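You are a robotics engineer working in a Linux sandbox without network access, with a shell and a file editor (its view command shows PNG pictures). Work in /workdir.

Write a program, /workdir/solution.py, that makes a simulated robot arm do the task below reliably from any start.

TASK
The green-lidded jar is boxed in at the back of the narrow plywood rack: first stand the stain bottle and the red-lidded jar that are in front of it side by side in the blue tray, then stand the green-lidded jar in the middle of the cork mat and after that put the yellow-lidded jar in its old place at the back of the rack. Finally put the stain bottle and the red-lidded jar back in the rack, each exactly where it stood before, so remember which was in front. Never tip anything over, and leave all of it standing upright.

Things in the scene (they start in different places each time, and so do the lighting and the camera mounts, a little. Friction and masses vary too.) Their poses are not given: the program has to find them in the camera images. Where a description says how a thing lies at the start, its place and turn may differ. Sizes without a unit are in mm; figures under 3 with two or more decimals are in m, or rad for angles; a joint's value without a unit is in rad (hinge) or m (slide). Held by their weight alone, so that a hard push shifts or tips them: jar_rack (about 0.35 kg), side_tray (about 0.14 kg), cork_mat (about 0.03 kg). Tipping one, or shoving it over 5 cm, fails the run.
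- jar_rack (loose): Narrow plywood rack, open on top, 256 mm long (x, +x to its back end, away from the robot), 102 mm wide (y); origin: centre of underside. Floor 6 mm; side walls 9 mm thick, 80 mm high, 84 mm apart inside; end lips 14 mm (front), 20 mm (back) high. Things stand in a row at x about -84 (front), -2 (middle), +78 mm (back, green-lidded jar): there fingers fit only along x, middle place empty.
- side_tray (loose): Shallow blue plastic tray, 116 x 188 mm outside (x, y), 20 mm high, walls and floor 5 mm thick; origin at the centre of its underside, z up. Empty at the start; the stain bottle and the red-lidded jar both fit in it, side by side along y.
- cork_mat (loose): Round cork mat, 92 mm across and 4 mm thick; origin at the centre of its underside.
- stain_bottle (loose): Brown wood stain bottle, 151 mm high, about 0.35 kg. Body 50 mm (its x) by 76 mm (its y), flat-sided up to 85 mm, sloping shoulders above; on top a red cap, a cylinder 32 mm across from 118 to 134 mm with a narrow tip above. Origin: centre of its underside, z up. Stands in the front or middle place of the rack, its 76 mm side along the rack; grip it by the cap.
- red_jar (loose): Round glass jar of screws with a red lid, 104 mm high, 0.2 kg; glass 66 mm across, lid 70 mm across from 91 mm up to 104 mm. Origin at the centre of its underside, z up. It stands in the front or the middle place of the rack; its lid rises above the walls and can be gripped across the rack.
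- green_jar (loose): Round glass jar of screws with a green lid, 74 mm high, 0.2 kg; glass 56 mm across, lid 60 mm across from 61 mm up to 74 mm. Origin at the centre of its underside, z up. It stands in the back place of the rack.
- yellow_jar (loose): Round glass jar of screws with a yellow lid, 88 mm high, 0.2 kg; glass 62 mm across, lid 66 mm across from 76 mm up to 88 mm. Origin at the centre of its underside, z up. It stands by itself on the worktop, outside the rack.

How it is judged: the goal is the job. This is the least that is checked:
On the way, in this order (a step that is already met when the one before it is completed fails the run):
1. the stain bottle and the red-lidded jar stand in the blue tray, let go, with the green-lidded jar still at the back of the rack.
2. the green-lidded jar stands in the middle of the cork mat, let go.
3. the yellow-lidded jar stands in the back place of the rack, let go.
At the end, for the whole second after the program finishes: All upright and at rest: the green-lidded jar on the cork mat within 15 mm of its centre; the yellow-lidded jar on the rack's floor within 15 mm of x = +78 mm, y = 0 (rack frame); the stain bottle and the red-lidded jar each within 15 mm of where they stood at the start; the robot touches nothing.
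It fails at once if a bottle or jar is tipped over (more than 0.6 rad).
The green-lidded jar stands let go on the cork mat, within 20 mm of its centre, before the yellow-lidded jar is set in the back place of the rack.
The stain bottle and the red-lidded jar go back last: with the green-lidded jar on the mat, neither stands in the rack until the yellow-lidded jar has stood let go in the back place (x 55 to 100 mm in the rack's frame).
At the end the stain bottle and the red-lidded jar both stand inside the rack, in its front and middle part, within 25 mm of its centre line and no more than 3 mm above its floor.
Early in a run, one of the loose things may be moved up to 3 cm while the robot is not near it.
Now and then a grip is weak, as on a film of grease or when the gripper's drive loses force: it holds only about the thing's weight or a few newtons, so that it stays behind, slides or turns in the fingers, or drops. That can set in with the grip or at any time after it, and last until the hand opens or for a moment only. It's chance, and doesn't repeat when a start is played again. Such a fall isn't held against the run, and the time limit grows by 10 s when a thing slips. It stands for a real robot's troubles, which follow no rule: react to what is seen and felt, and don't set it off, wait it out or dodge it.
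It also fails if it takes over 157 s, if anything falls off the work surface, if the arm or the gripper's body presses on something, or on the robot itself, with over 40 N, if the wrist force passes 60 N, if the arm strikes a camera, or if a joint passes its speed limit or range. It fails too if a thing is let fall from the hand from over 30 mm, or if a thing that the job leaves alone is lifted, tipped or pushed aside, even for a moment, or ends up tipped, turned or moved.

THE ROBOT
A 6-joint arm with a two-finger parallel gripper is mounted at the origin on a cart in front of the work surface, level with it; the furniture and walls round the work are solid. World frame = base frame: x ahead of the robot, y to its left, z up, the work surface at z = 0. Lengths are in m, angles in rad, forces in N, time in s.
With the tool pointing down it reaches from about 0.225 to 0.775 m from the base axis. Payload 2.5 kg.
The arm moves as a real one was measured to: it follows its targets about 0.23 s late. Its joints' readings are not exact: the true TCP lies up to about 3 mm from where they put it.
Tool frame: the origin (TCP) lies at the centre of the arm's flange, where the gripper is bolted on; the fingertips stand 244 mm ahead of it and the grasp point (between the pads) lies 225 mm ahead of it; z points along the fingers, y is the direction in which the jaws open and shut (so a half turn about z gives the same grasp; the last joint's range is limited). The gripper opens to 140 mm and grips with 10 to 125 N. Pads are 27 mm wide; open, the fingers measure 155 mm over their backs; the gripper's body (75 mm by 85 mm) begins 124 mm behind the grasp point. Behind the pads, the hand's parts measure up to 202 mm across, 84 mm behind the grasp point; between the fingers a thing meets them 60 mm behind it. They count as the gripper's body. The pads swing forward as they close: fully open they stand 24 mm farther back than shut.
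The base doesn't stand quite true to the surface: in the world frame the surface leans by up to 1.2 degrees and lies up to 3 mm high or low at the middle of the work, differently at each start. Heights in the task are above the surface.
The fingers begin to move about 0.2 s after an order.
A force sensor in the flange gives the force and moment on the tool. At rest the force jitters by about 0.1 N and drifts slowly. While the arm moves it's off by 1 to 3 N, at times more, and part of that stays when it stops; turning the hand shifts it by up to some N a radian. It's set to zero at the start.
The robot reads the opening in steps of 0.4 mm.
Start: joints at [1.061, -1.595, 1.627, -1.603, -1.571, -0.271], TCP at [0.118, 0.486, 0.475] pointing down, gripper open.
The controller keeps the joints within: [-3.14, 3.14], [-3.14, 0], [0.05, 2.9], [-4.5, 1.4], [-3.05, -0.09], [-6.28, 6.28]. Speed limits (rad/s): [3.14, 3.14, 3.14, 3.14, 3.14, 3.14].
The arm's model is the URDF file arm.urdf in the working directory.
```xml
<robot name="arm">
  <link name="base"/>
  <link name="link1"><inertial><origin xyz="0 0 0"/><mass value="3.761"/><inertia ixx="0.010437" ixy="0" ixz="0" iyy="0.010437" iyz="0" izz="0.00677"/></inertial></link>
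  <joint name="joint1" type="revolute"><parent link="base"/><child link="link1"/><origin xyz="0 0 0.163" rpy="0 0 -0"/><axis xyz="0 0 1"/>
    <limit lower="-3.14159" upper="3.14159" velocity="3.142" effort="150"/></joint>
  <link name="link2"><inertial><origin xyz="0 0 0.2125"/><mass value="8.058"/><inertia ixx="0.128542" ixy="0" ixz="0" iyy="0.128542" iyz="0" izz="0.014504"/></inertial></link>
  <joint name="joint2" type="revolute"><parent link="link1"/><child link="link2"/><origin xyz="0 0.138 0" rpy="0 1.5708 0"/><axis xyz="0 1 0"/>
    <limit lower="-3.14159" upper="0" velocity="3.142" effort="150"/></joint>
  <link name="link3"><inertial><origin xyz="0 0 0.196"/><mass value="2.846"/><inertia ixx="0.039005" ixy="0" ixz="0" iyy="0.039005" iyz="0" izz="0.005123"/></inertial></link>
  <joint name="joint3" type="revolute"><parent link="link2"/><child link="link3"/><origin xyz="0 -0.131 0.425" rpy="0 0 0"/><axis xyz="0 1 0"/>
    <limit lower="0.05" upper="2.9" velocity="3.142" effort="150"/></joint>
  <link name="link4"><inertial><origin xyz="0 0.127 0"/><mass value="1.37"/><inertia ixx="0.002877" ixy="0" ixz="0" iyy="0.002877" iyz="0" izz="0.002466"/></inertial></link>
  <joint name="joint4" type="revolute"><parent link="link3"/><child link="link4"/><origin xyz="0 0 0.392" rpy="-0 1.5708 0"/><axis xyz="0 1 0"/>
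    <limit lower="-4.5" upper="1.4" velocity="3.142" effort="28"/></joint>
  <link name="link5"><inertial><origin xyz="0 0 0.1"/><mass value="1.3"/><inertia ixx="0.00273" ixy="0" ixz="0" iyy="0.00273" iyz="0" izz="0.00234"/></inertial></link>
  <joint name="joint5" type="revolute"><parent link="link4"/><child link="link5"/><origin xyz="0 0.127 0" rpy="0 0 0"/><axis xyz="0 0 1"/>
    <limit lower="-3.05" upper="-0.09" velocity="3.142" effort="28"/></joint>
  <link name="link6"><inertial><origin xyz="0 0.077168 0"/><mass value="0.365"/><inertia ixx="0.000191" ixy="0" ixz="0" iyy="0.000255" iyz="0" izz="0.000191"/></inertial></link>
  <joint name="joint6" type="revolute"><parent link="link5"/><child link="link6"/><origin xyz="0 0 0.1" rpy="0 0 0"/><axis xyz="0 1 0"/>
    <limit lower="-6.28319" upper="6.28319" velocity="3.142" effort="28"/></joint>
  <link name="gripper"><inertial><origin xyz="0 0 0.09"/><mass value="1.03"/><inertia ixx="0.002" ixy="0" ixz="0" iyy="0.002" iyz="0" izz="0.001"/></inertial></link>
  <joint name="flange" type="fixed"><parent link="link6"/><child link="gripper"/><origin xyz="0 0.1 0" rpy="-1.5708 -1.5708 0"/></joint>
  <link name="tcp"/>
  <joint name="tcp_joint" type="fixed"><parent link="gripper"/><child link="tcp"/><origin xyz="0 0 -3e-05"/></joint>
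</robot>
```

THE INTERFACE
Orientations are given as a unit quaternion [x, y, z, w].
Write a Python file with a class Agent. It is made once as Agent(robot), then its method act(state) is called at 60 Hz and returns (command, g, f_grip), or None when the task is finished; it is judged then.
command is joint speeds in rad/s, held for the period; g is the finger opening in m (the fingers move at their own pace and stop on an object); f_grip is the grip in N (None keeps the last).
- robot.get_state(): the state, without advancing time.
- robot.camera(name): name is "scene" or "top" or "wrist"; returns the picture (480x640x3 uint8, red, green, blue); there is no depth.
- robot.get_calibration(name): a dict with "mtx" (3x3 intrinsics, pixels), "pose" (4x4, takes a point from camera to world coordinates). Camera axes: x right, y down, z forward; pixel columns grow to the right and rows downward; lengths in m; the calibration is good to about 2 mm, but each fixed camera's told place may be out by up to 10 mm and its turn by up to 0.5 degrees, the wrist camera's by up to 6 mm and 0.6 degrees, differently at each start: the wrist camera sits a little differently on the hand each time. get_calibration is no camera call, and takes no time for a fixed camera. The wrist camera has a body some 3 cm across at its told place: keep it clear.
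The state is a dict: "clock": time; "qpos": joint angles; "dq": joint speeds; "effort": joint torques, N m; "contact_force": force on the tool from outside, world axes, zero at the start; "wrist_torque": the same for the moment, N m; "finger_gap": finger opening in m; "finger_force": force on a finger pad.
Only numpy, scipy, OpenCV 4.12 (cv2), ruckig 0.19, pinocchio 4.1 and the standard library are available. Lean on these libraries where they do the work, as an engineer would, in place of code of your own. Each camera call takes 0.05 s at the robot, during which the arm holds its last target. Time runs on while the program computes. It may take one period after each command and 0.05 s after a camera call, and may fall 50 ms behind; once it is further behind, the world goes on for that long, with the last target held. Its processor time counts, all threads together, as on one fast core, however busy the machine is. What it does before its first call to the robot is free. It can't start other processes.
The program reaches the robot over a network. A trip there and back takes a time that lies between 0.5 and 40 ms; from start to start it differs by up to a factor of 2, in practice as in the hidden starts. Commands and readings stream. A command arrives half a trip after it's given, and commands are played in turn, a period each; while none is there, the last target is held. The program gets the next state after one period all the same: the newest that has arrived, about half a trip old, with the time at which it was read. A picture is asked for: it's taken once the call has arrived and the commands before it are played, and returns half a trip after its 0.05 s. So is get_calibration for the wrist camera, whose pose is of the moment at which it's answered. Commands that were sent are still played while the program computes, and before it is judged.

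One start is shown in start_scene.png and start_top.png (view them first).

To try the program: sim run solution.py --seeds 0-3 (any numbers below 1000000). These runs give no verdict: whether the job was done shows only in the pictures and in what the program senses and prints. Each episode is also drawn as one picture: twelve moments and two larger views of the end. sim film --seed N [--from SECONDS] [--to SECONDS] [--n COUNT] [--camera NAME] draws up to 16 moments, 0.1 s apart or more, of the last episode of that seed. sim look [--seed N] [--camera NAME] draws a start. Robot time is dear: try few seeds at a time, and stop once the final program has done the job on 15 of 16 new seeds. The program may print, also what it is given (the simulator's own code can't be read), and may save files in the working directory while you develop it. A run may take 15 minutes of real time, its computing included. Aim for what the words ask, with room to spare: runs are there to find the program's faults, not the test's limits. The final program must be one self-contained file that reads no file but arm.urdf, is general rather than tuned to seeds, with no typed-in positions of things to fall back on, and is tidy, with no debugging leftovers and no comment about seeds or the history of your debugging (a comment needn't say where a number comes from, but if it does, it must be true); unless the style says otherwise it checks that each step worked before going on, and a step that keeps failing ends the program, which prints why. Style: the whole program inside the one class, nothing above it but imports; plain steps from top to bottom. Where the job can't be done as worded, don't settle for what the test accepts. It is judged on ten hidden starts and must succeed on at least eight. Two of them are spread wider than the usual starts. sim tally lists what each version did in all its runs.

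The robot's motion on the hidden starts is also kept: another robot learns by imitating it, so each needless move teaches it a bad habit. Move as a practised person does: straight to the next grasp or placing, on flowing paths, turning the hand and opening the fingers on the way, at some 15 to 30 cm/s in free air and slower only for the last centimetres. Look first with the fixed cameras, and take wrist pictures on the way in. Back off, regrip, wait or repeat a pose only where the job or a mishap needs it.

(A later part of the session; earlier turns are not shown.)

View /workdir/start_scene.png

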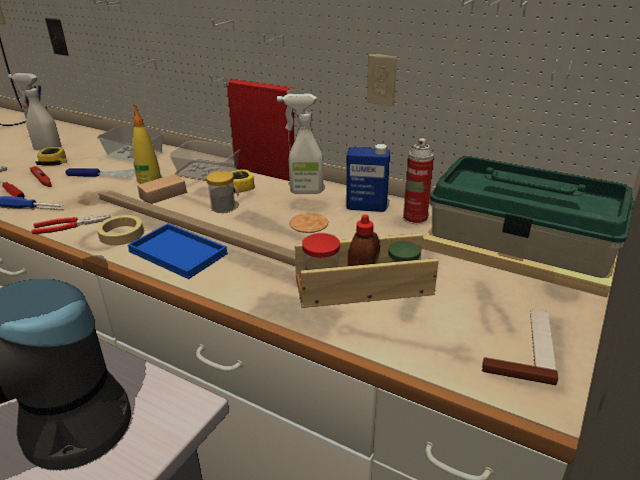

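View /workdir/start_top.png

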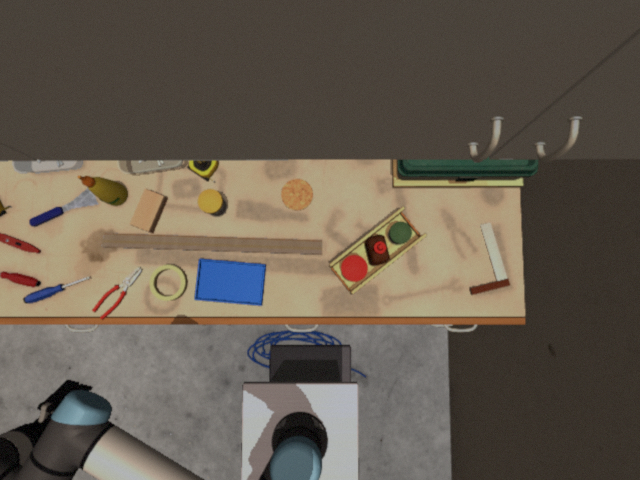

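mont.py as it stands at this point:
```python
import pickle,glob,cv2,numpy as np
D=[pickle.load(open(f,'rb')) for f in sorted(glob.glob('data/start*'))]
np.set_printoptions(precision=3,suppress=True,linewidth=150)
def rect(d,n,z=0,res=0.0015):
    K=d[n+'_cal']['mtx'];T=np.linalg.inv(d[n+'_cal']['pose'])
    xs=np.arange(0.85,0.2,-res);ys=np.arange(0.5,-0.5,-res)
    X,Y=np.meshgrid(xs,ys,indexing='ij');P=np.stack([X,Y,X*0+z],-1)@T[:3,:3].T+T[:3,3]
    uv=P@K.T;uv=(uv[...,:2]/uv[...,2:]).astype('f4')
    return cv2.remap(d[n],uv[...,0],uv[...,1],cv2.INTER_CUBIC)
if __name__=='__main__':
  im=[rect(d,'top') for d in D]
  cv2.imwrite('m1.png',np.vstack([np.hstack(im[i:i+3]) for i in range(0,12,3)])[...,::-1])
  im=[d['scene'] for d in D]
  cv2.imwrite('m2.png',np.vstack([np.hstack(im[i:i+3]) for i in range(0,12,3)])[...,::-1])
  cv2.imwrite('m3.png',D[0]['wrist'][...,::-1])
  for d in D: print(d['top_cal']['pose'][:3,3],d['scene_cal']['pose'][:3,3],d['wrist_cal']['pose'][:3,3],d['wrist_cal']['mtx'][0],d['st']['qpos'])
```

```bash
cd /workdir; cat > solution.py <<'E'
import cv2
import numpy as np
import pinocchio as pin
import ruckig


class Agent:
    """Swaps the jar at the back of the rack, parking the two things in front of it in the tray.

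    Every thing has a pose (x, y, z, yaw) relative to what carries it: the surface, the rack, the
    tray, the mat or the hand. One Kalman filter holds these poses, the lean of the surface and the
    errors of the camera mounts, and is fed with outlines found in the pictures.
    The hand's frame lies at the grasp point, z up, x towards the wrist camera, y along the jaws.
    The steps are generators that yield one joint speed command per period.
    """

    class Failure(Exception):
        """The job cannot go on."""

    class Mishap(Exception):
        """A step went wrong and may be tried again."""

    DT = 1 / 60
    LEAD = 0.12                  # s by which the joint targets run ahead, against the arm's lag
    FAST, NEAR, SLOW = 0.27, 0.16, 0.03
    TURN = 1.5                   # rad/s
    GRIP_FORCE = 30.0
    TIPS = 0.019                 # from the grasp point to the tips of the shut fingers
    PLAY = 0.022                 # opening beyond a thing's width
    TRIES = 4

    WALL = 0.080
    PLACES = {'front': -0.084, 'middle': -0.002, 'back': 0.078}
    FLOOR = {'surface': 0.0, 'rack': 0.006, 'tray': 0.005, 'mat': 0.004}
    # height, width where gripped, height of the fingertips in the grip, radius seen from above
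    ITEMS = {'bottle': (0.151, 0.032, 0.117, 0.042), 'red': (0.104, 0.070, 0.082, 0.035),
             'green': (0.074, 0.060, 0.044, 0.030), 'yellow': (0.088, 0.066, 0.054, 0.033)}
    # radius, lower and upper height of the coloured round parts
    DISCS = {'bottle': (0.016, 0.118, 0.134), 'red': (0.035, 0.091, 0.104),
             'green': (0.030, 0.061, 0.074), 'yellow': (0.033, 0.076, 0.088),
             'mat': (0.046, 0.0, 0.004)}
    # weights on log(red, green, blue) that make a part stand out by about 1 from what is round it
    COLOURS = {'bottle': (1.6, -1.6, 0), 'red': (1.2, -1.2, 0), 'green': (-2.5, 2.5, 0),
               'yellow': (0, 1.8, -1.8), 'mat': (3.5, 0, -3.5), 'tray': (-1, 0, 1),
               'dark': (-0.5, -0.7, -0.3)}

    def __init__(self, robot):
        cv2.setNumThreads(1)
        self.robot = robot
        self.model = pin.buildModelFromUrdf('arm.urdf')
        self.data = self.model.createData()
        self.tcp = self.model.getFrameId('tcp')
        self.tcp_to_hand = pin.SE3(np.diag([1.0, -1.0, -1.0]), np.array([0, 0, 0.225]))
        self.log_table = np.log(np.arange(256, dtype=np.float32) + 25)
        self.parts = self.make_parts()

        self.slot, size = {}, 0
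        for name, n in [('wrist', 6), ('top', 6), ('surface', 3), ('jitter', 4), ('bloom', 1),
                        *[(name, 4) for name in self.parts]]:
            self.slot[name] = np.arange(size, size + n)
            size += n
        self.x, self.cov = np.zeros(size), np.zeros((size, size))
        self.parent = {}
        self.assume('wrist', 0, [0.0035] * 3 + [0.005] * 3)
        self.assume('top', 0, [0.006] * 3 + [0.005] * 3)
        self.assume('surface', 0, [0.003, 0.012, 0.012])
        self.assume('fingers', 0, [0.0002, 0.0002, 0.0005, 0], 'hand')

        self.opening = 0.14
        self.held = None
        self.strokes = []
        self.forces = []
        self.steps = self.job()

    def act(self, state):
        self.state = state
        try:
            return next(self.steps), self.opening, self.GRIP_FORCE
        except StopIteration:
            return None
        except self.Failure as reason:
            print(f'Stopped at {state["clock"]:.1f} s: {reason}')
            return None

    def job(self):
        yield

    # ---------------------------------------------------------------- where things are

    def assume(self, name, value, spread, parent=None):
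        """Forgets what was known about name and starts again from value."""
        i = self.slot[name]
        self.x[i] = value
        self.cov[i, :] = self.cov[:, i] = 0
        self.cov[i, i] = np.square(spread)
        if parent:
            self.parent[name] = parent

    def doubt(self, name, spread):
        i = self.slot[name]
        self.cov[i, i] += np.square(spread)

    @staticmethod
    def matrix(pose):
        x, y, z, yaw = pose
        c, s = np.cos(yaw), np.sin(yaw)
        return np.array([[c, -s, 0, x], [s, c, 0, y], [0, 0, 1, z], [0, 0, 0, 1]])

    @staticmethod
    def flat(matrix):
        return np.array([*matrix[:3, 3], np.arctan2(matrix[1, 0], matrix[0, 0])])

    @staticmethod
    def nearest(angle, to, period=np.pi):
        """The angle that equals the given one up to whole periods and is nearest to `to`."""
        return angle + period * np.round((to - angle) / period)

    def hand_at(self, q):
        pin.framesForwardKinematics(self.model, self.data, q)
        return self.data.oMf[self.tcp] * self.tcp_to_hand

    def frame(self, name, hand=None, x=None):
        """World pose of a thing, of the surface or of the hand."""
        x = self.x if x is None else x
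        if name == 'hand':
            return self.hand_at(self.state['qpos']).homogeneous if hand is None else hand
        value = x[self.slot[name]]
        if name == 'surface':
            middle = np.array([0.5, 0, 0])
            lean = pin.exp3(np.array([value[1], value[2], 0]))
            return pin.SE3(lean, middle - lean @ middle + [0, 0, value[0]]).homogeneous
        return self.frame(self.parent[name], hand, x) @ self.matrix(value)

    def pose(self, name, within='surface'):
        return self.flat(np.linalg.solve(self.frame(within), self.frame(name)))

    def contents(self, holder):
        return [name for name in self.ITEMS if self.parent.get(name) == holder]

    # ---------------------------------------------------------------- seeing

    def make_parts(self):
        """Outlines of the things, as (points, tangents, lower heights, colour) per part."""
        def prism(half_x, half_y, corner, low, high, colour, count=40):
            angles = np.linspace(0, 2 * np.pi, 400, endpoint=False) + np.pi / 400
            rays = np.c_[np.cos(angles), np.sin(angles)]
            rim = corner * rays + np.sign(rays) * [half_x - corner, half_y - corner]
            rim = np.vstack([rim, rim[0]])
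            length = np.r_[0, np.cumsum(np.linalg.norm(np.diff(rim, axis=0), axis=1))]
            at = (np.arange(count) + 0.5) / count * length[-1]
            here, ahead = (np.c_[np.interp(s, length, rim[:, 0]), np.interp(s, length, rim[:, 1]),
                                 np.full(count, high)] for s in (at, at + 1e-4))
            return here, (ahead - here) / 1e-4, np.full(count, low), np.array(self.COLOURS[colour], 'f4')

        def mirrored_lines(lines):
            points, tangents = [], []
            for start, end, count in lines:
                for side in ([1, 1, 1], [1, -1, 1]):
                    a, b = np.multiply(start, side) / 1000, np.multiply(end, side) / 1000
                    points += list(np.linspace(a, b, count))
                    tangents += [(b - a) / np.linalg.norm(b - a)] * count
            points = np.array(points)
            return points, np.array(tangents), points[:, 2], None

        parts = {name: [prism(r, r, r, low, high, name)] for name, (r, low, high) in self.DISCS.items()}
        parts['bottle'].append(prism(0.025, 0.038, 0.010, 0.0, 0.085, 'dark'))
        parts['tray'] = [prism(0.058, 0.094, 0.002, 0.0, 0.020, 'tray', 60)]
        parts['rack'] = [mirrored_lines([
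            ((-120, 42, 80), (120, 42, 80), 16), ((-120, 51, 80), (120, 51, 80), 16),
            ((-128, 45, 80), (-128, 48, 80), 3), ((128, 45, 80), (128, 48, 80), 3)])]
        parts['fingers'] = [mirrored_lines([
            ((11, 70, 5), (-11, 70, 5), 8), ((13.5, 72, 5), (13.5, 75.5, 5), 3),
            ((13.5, 77.5, 8), (13.5, 77.5, 28), 6), ((-13.5, 70, 8), (-13.5, 70, 28), 6)])]
        return parts

    def picture(self, camera):
        """A picture as log colours, with the pose of the hand at the moment it was taken."""
        image = self.robot.camera(camera)
        state = self.robot.get_state()
        hand = self.hand_at(state['qpos'] - 0.05 * state['dq']).homogeneous
        travel = self.flat(np.linalg.solve(hand, self.hand_at(state['qpos']).homogeneous))
        blur = [0.0005, 0.0005, 0.0005, 0.001] + 0.2 * np.abs(travel)
        return {'camera': camera, 'image': image, 'hand': hand, 'blur': blur,
                'log': cv2.LUT(image, self.log_table)}

    def read_calibration(self):
        wrist, top = self.robot.get_calibration('wrist'), self.robot.get_calibration('top')
        self.lens = {'wrist': wrist['mtx'], 'top': top['mtx']}
        self.mount = {'wrist': np.linalg.solve(self.frame('hand'), wrist['pose']), 'top': top['pose']}

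    def seen_from(self, picture, name, x):
        """Pose of a thing in the frame of the picture's camera."""
        camera = picture['camera']
        hand = picture['hand'] @ self.matrix(x[self.slot['jitter']])
        pose = self.mount[camera] @ pin.exp6(x[self.slot[camera]]).homogeneous
        if camera == 'wrist':
            pose = hand @ pose
        return np.linalg.solve(pose, self.frame(name, hand, x))

    def project(self, picture, pose, points):
        p = (points @ pose[:3, :3].T + pose[:3, 3]) @ self.lens[picture['camera']].T
        return p[:, :2] / np.maximum(p[:, 2:], 0.01)

    def outline(self, picture, name, x):
        """Per part: the points of its silhouette, their pixels, the outward normals, its colour."""
        pose = self.seen_from(picture, name, x)
        eye = -pose[:3, :3].T @ pose[:3, 3]
        result = []
        for points, tangents, low, colour in self.parts[name][:None if picture['camera'] == 'wrist' else 1]:
            sight = eye - points
            facing = tangents[:, 1] * sight[:, 0] - tangents[:, 0] * sight[:, 1] > 0
            points = np.c_[points[:, :2], np.where(facing, low, points[:, 2])]
            pixels = self.project(picture, pose, points)
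            along = self.project(picture, pose, points + 1e-4 * tangents) - pixels
            normals = along[:, ::-1] * [-1, 1] / np.linalg.norm(along, axis=1, keepdims=True)
            result.append((points, pixels, normals, colour))
        return result

    def contrast(self, picture, pixels, normals, colour, half):
        """Step in colour across the outline at pixels (trials, points, 2); NaN where hidden."""
        inner, outer = (cv2.remap(picture['log'], (pixels + s * normals).astype('f4'), None, cv2.INTER_LINEAR,
                                  borderValue=(np.nan,) * 3) for s in (-half, half))
        step = inner - outer
        return step @ colour if colour is not None else np.sqrt(np.square(step) @ np.full(3, 6, 'f4'))

    def search(self, picture, names, x, reach, turn, stride):
        """Shifts and turns names[0], with what it carries, to where the outlines fit best.

        Returns the best state, and the share of the outlines that shows there."""
        own = self.slot[names[0]]
        axes = own[[0, 2]] if self.parent[names[0]] == 'hand' else own[:2]
        pose = self.seen_from(picture, names[0], x)
        pitch = stride * pose[2, 3] / self.lens[picture['camera']][0, 0]
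        size = np.abs(self.parts[names[0]][-1][0][:, :2]).max()
        line, turns = (step * np.arange(-(limit // step), limit // step + 0.5)
                       for limit, step in ((reach, pitch), (turn, 1.5 * pitch / size)))
        shifts = np.stack(np.meshgrid(line, line), -1).reshape(-1, 2)
        thin = slice(None, None, 1 if stride < 2 else 2)
        best = (-np.inf, x, 0.0)
        for angle in turns:
            trial = x.copy()
            trial[own[3]] += angle
            fits = []
            for name in names:
                moved = [self.seen_from(picture, name, trial + 1e-3 * (np.arange(len(x)) == i)) for i in axes]
                for points, pixels, normals, colour in self.outline(picture, name, trial):
                    points, pixels, normals = points[thin], pixels[thin], normals[thin]
                    rates = np.array([(self.project(picture, m, points) - pixels).ravel() / 1e-3 for m in moved])
                    grid = pixels + np.einsum('ka,an->kn', shifts, rates).reshape(len(shifts), -1, 2)
                    fits.append(self.contrast(picture, grid, normals, colour, stride))
            share = np.fmin(np.fmax(np.hstack(fits), 0), 0.7).mean(axis=1) / 0.7
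            score = share * (1 - 0.15 * np.hypot(*shifts.T) / reach) * (1 - 0.05 * abs(angle) / max(turn, 0.1))
            k = np.argmax(score)
            if score[k] > best[0]:
                trial[axes] += shifts[k]
                best = (score[k], trial, share[k])
        return best[1:]

    def edges(self, picture, name, x):
        """Finds the edges next to a thing's outline: their offsets in pixels and the offsets' Jacobian."""
        parts = self.outline(picture, name, x)
        taps = np.arange(-4, 4.1, 0.5)
        offsets, found = [], []
        for _, pixels, normals, colour in parts:
            profile = self.contrast(picture, pixels + taps[:, None, None] * normals, normals, colour, 1.0)
            visible = np.isfinite(profile).all(axis=0)
            profile = np.nan_to_num(profile)
            peak = np.argmax(profile * np.exp(-taps ** 2 / 30)[:, None], axis=0)
            height = profile[peak, np.arange(len(peak))]
            weight = np.maximum(profile - 0.5 * height, 0) * (np.abs(taps[:, None] - taps[peak]) <= 1.5)
            offsets.append(taps @ weight / (weight.sum(axis=0) + 1e-9))
            found.append(visible & (height > 0.25) & (np.abs(taps[peak]) < 3.6))
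        points, pixels, normals = (np.vstack([part[i] for part in parts]) for i in range(3))
        jacobian = np.zeros((len(points), len(x)))
        for key in {picture['camera'], 'jitter', 'surface', name, self.parent[name]} - {'hand'}:
            for i in self.slot[key]:
                pose = self.seen_from(picture, name, x + 1e-5 * (np.arange(len(x)) == i))
                jacobian[:, i] = np.sum((self.project(picture, pose, points) - pixels) * normals, axis=1) / 1e-5
        jacobian[:, self.slot['bloom']] = name in self.COLOURS
        found = np.concatenate(found)
        return np.concatenate(offsets)[found], jacobian[found], found.mean()

    def measure(self, picture, name, guess):
        """Updates the filter from a thing's outline near the state guess. Returns whether it was seen."""
        own = self.slot[name]
        turn = min(3 * np.sqrt(self.cov[own[3], own[3]]), np.pi / 2) if picture['camera'] == 'wrist' else 0
        guess, _ = self.search(picture, [name], guess, 0.007, turn, 1.5)
        offsets, jacobian, share = self.edges(picture, name, guess)
        if share < 0.35:
            return False
        surprise = offsets + jacobian @ (guess - self.x)
        expected = np.einsum('ni,ij,nj->n', jacobian, self.cov, jacobian, optimize=True)
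        if np.mean(surprise ** 2) > 9 * np.mean(expected) + 2:
            self.doubt(name, 2 * np.abs(guess - self.x)[own])
        residual = offsets
        for _ in range(5):
            weight = 1 / (1 + (residual / 0.8) ** 2) ** 2
            information = np.einsum('ni,n,nj->ij', jacobian, weight, jacobian, optimize=True)
            cov = np.linalg.solve(np.eye(len(self.x)) + self.cov @ information, self.cov)
            change = cov @ ((weight * surprise) @ jacobian)
            residual = surprise - jacobian @ change
        if share * np.mean(np.abs(residual) < 1.2) < 0.3:
            return False
        self.x, self.cov = self.x + change, (cov + cov.T) / 2
        return True

    def look(self, names, camera='wrist', picture=None):
        """Takes a picture and measures the named things and what they carry. Returns those seen."""
        picture = picture or self.picture(camera)
        self.assume('jitter', 0, picture['blur'])
        self.assume('bloom', 0, 0.3 if picture['camera'] == 'wrist' else 1.0)
        if picture['camera'] == 'wrist' and 'fingers' not in names:
            black = cv2.inRange(picture['image'], (0, 0, 0), (34, 34, 34))
            picture['log'][cv2.morphologyEx(black, cv2.MORPH_OPEN, np.ones((3, 3))) > 0] = np.nan
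        seen = []
        for name in names:
            group = [name] + self.contents(name)
            own = self.slot[name]
            oblong = name in ('rack', 'tray')
            if self.parent[name] == 'surface':
                self.doubt(name, [0.0007, 0.0007, 0.0002, 0.003 * oblong])
            guess, _ = self.search(picture, group, self.x, 0.04, 0.07 * oblong, 3.0)
            shift = guess - self.x
            for member in group[::-1] if name == 'rack' and picture['camera'] == 'top' else group:
                if member == 'rack' and picture['camera'] == 'top':
                    continue
                if self.measure(picture, member, self.x + shift):
                    seen.append(member)
                    shift = 0
        return seen

    def plan_view(self, picture, name, height):
        """How strongly each 2 mm cell of the reachable surface, at a height, has a thing's colour."""
        cells = np.stack(np.meshgrid(np.arange(0.2, 0.84, 0.002), np.arange(-0.66, 0.5, 0.002), indexing='ij'), -1)
        pose = self.seen_from(picture, 'surface', self.x)
        to_image = self.lens[picture['camera']] @ np.c_[pose[:3, :2], pose[:3, 2] * height + pose[:3, 3]]
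        pixels = cv2.perspectiveTransform(cells.astype('f4'), to_image)
        colour = cv2.transform(picture['log'], np.array([self.COLOURS[name]], 'f4'))
        view = cv2.remap(colour, pixels, None, cv2.INTER_LINEAR, borderMode=cv2.BORDER_REPLICATE)
        return cells, view - np.median(view[::8, ::8])

    def spot(self, picture, name, near=None, within=np.inf):
        """Finds a round coloured part anywhere, or near a point. Returns its place and a score."""
        radius, _, height = self.DISCS[name]
        cells, view = self.plan_view(picture, name, height)
        n = int(radius / 0.002) + 5
        disc = np.hypot(*np.mgrid[-n:n + 1, -n:n + 1]) * 0.002 < radius
        kernel = np.where(disc, 1 / disc.sum(), -1 / (~disc).sum()).astype('f4')
        low = 0.6 if name == 'bottle' else 0.15
        score = cv2.filter2D(np.clip((view - low) / 0.5, 0, 1), -1, kernel)
        if near is not None:
            score[np.linalg.norm(cells - near, axis=-1) > within] = 0
        best = np.unravel_index(np.argmax(score), score.shape)
        return cells[best], score[best]

    def spot_tray(self, picture):
        cells, view = self.plan_view(picture, 'tray', 0.015)
        blobs, _ = cv2.findContours((view > 0.6).astype('u1'), cv2.RETR_EXTERNAL, cv2.CHAIN_APPROX_SIMPLE)
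        for blob in sorted(blobs, key=cv2.contourArea, reverse=True):
            centre, (a, b), angle = cv2.minAreaRect(cells[blob[:, 0, 1], blob[:, 0, 0]].astype('f4'))
            if abs(min(a, b) - 0.116) < 0.025 and abs(max(a, b) - 0.188) < 0.025:
                return [*centre, 0, self.nearest(np.radians(angle + 90 * (a > b)), 0)]
        raise self.Failure('the blue tray is not in the top picture')

    def survey(self):
        """Finds everything in the top picture, and calibrates the wrist camera on the fingertips."""
        self.read_calibration()
        top = self.picture('top')
        spots = {}
        for name in ('red', 'green', 'yellow', 'mat'):
            spots[name], score = self.spot(top, name)
            if score < 0.4:
                raise self.Failure(f'{name} is not in the top picture')
        row = spots['green'] - spots['red']
        order = ['red', 'bottle'] if np.linalg.norm(row) > 0.12 else ['bottle', 'red']
        row /= np.linalg.norm(row)
        places = dict(zip(order + ['green'], self.PLACES.values()))
        near = spots['green'] + row * (places['bottle'] - places['green'])
        spots['bottle'], score = self.spot(top, 'bottle', near, 0.03)
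        if score < 0.3:
            raise self.Failure('the bottle is not in the rack')
        row = spots['green'] - spots[order[0]]
        row /= np.linalg.norm(row)
        centre = np.mean([spots[name] - row * x for name, x in places.items()], axis=0)
        self.assume('rack', [*centre, 0, np.arctan2(row[1], row[0])], [0.03, 0.03, 0.001, 0.1], 'surface')
        for name, x in places.items():
            self.assume(name, [x, 0, self.FLOOR['rack'], 0], [0.004, 0.003, 0.0003, name == 'bottle'], 'rack')
        self.assume('tray', self.spot_tray(top), [0.03, 0.03, 0.001, 0.05], 'surface')
        for name in ('yellow', 'mat'):
            self.assume(name, [*spots[name], 0, 0], [0.03, 0.03, 0.001, 0], 'surface')
        self.look(['rack', 'tray', 'yellow', 'mat'], picture=top)
        if not self.look(['fingers']):
            raise self.Failure('the wrist camera does not see the fingertips')
        return order
E
cat > off.py <<'E'
import pickle,glob,cv2,numpy as np,time,sys
from solution import Agent
np.set_printoptions(precision=1,suppress=True,linewidth=170)
class Fake:
    def __init__(s,P): s.P=P; s.cur=None; s.start={p['n']:p for p in P if p['tag']=='start'}
    def camera(s,n):
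        s.p=s.cur or s.start[n]; return s.p['im']
    def get_state(s): return s.p['b']
    def get_calibration(s,n): return s.start[n]['cal']
def draw(a,pic,names,S=2):
    im=cv2.resize(pic['image'],None,fx=S,fy=S,interpolation=cv2.INTER_CUBIC)
    for n in names:
        for _,px,_,_ in a.outline(pic,n,a.x):
            for p in px:
                if np.abs(p).max()<2000: cv2.circle(im,tuple(np.round((p+.5)*S-.5).astype(int)),1,(0,255,255),-1)
    return im
def make(P):
    r=Fake(P);a=Agent(r);a.state=P[0]['b'];return r,a
if __name__=='__main__':
    ims=[];f2=[]
    sets=[[dict(n=n,tag='start',im=d[n],cal=d[n+'_cal'],b=d['st']) for n in('top','wrist')] for d in (pickle.load(open(f,'rb')) for f in sorted(glob.glob('data/start*')))]
    for P in sets:
        r,a=make(P);t=time.process_time();o=a.survey();t=time.process_time()-t
        top=a.picture('top')
        print(o,round(t,3),[round(float(a.spot(top,n)[1]),2) for n in('red','green','yellow','mat')],a.x[a.slot['wrist']]*1e3,a.x[a.slot['fingers']]*1e3,a.x[a.slot['bloom']],*[a.pose(n)[:2]*1e3 for n in ('green','yellow','mat','tray')])
        ims.append(draw(a,top,['rack','red','green','bottle','yellow','mat','tray'])[280:660,300:960])
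        f2.append(draw(a,a.picture('wrist'),['fingers'],3)[760:1060,540:1560])
    cv2.imwrite('m1.png',np.vstack([np.hstack(ims[i:i+3]) for i in range(0,12,3)])[...,::-1])
    cv2.imwrite('m2.png',np.vstack([np.hstack(f2[i:i+2]) for i in range(0,6,2)])[...,::-1])
E
python off.py
```

View /workdir/m1.png

View /workdir/m2.png

```text
['bottle', 'red'] 0.106 [0.92, 0.91, 0.95, 0.94] [ 0.3 -1.   3.7  0.5 -1.1 -0.6] [-0.   0.   0.1  0. ] [0.] [ 592.5 -374.6] [706.6 -99.7] [642.8 287.2] [409.3 106.4]
['red', 'bottle'] 0.091 [0.86, 0.93, 0.94, 0.91] [-0.8 -4.   0.5  1.8 -1.6 -3.9] [-0. -0.  0.  0.] [0.] [ 536.1 -431.6] [673.9 135.1] [659.4 318.5] [437.1 172.9]
Traceback (most recent call last):
  File "/workdir/off.py", line 23, in <module>
    r,a=make(P);t=time.process_time();o=a.survey();t=time.process_time()-t
                                        ~~~~~~~~^^
  File "/workdir/solution.py", line 393, in survey
    raise self.Failure('the wrist camera does not see the fingertips')
solution.Agent.Failure: the wrist camera does not see the fingertips
```

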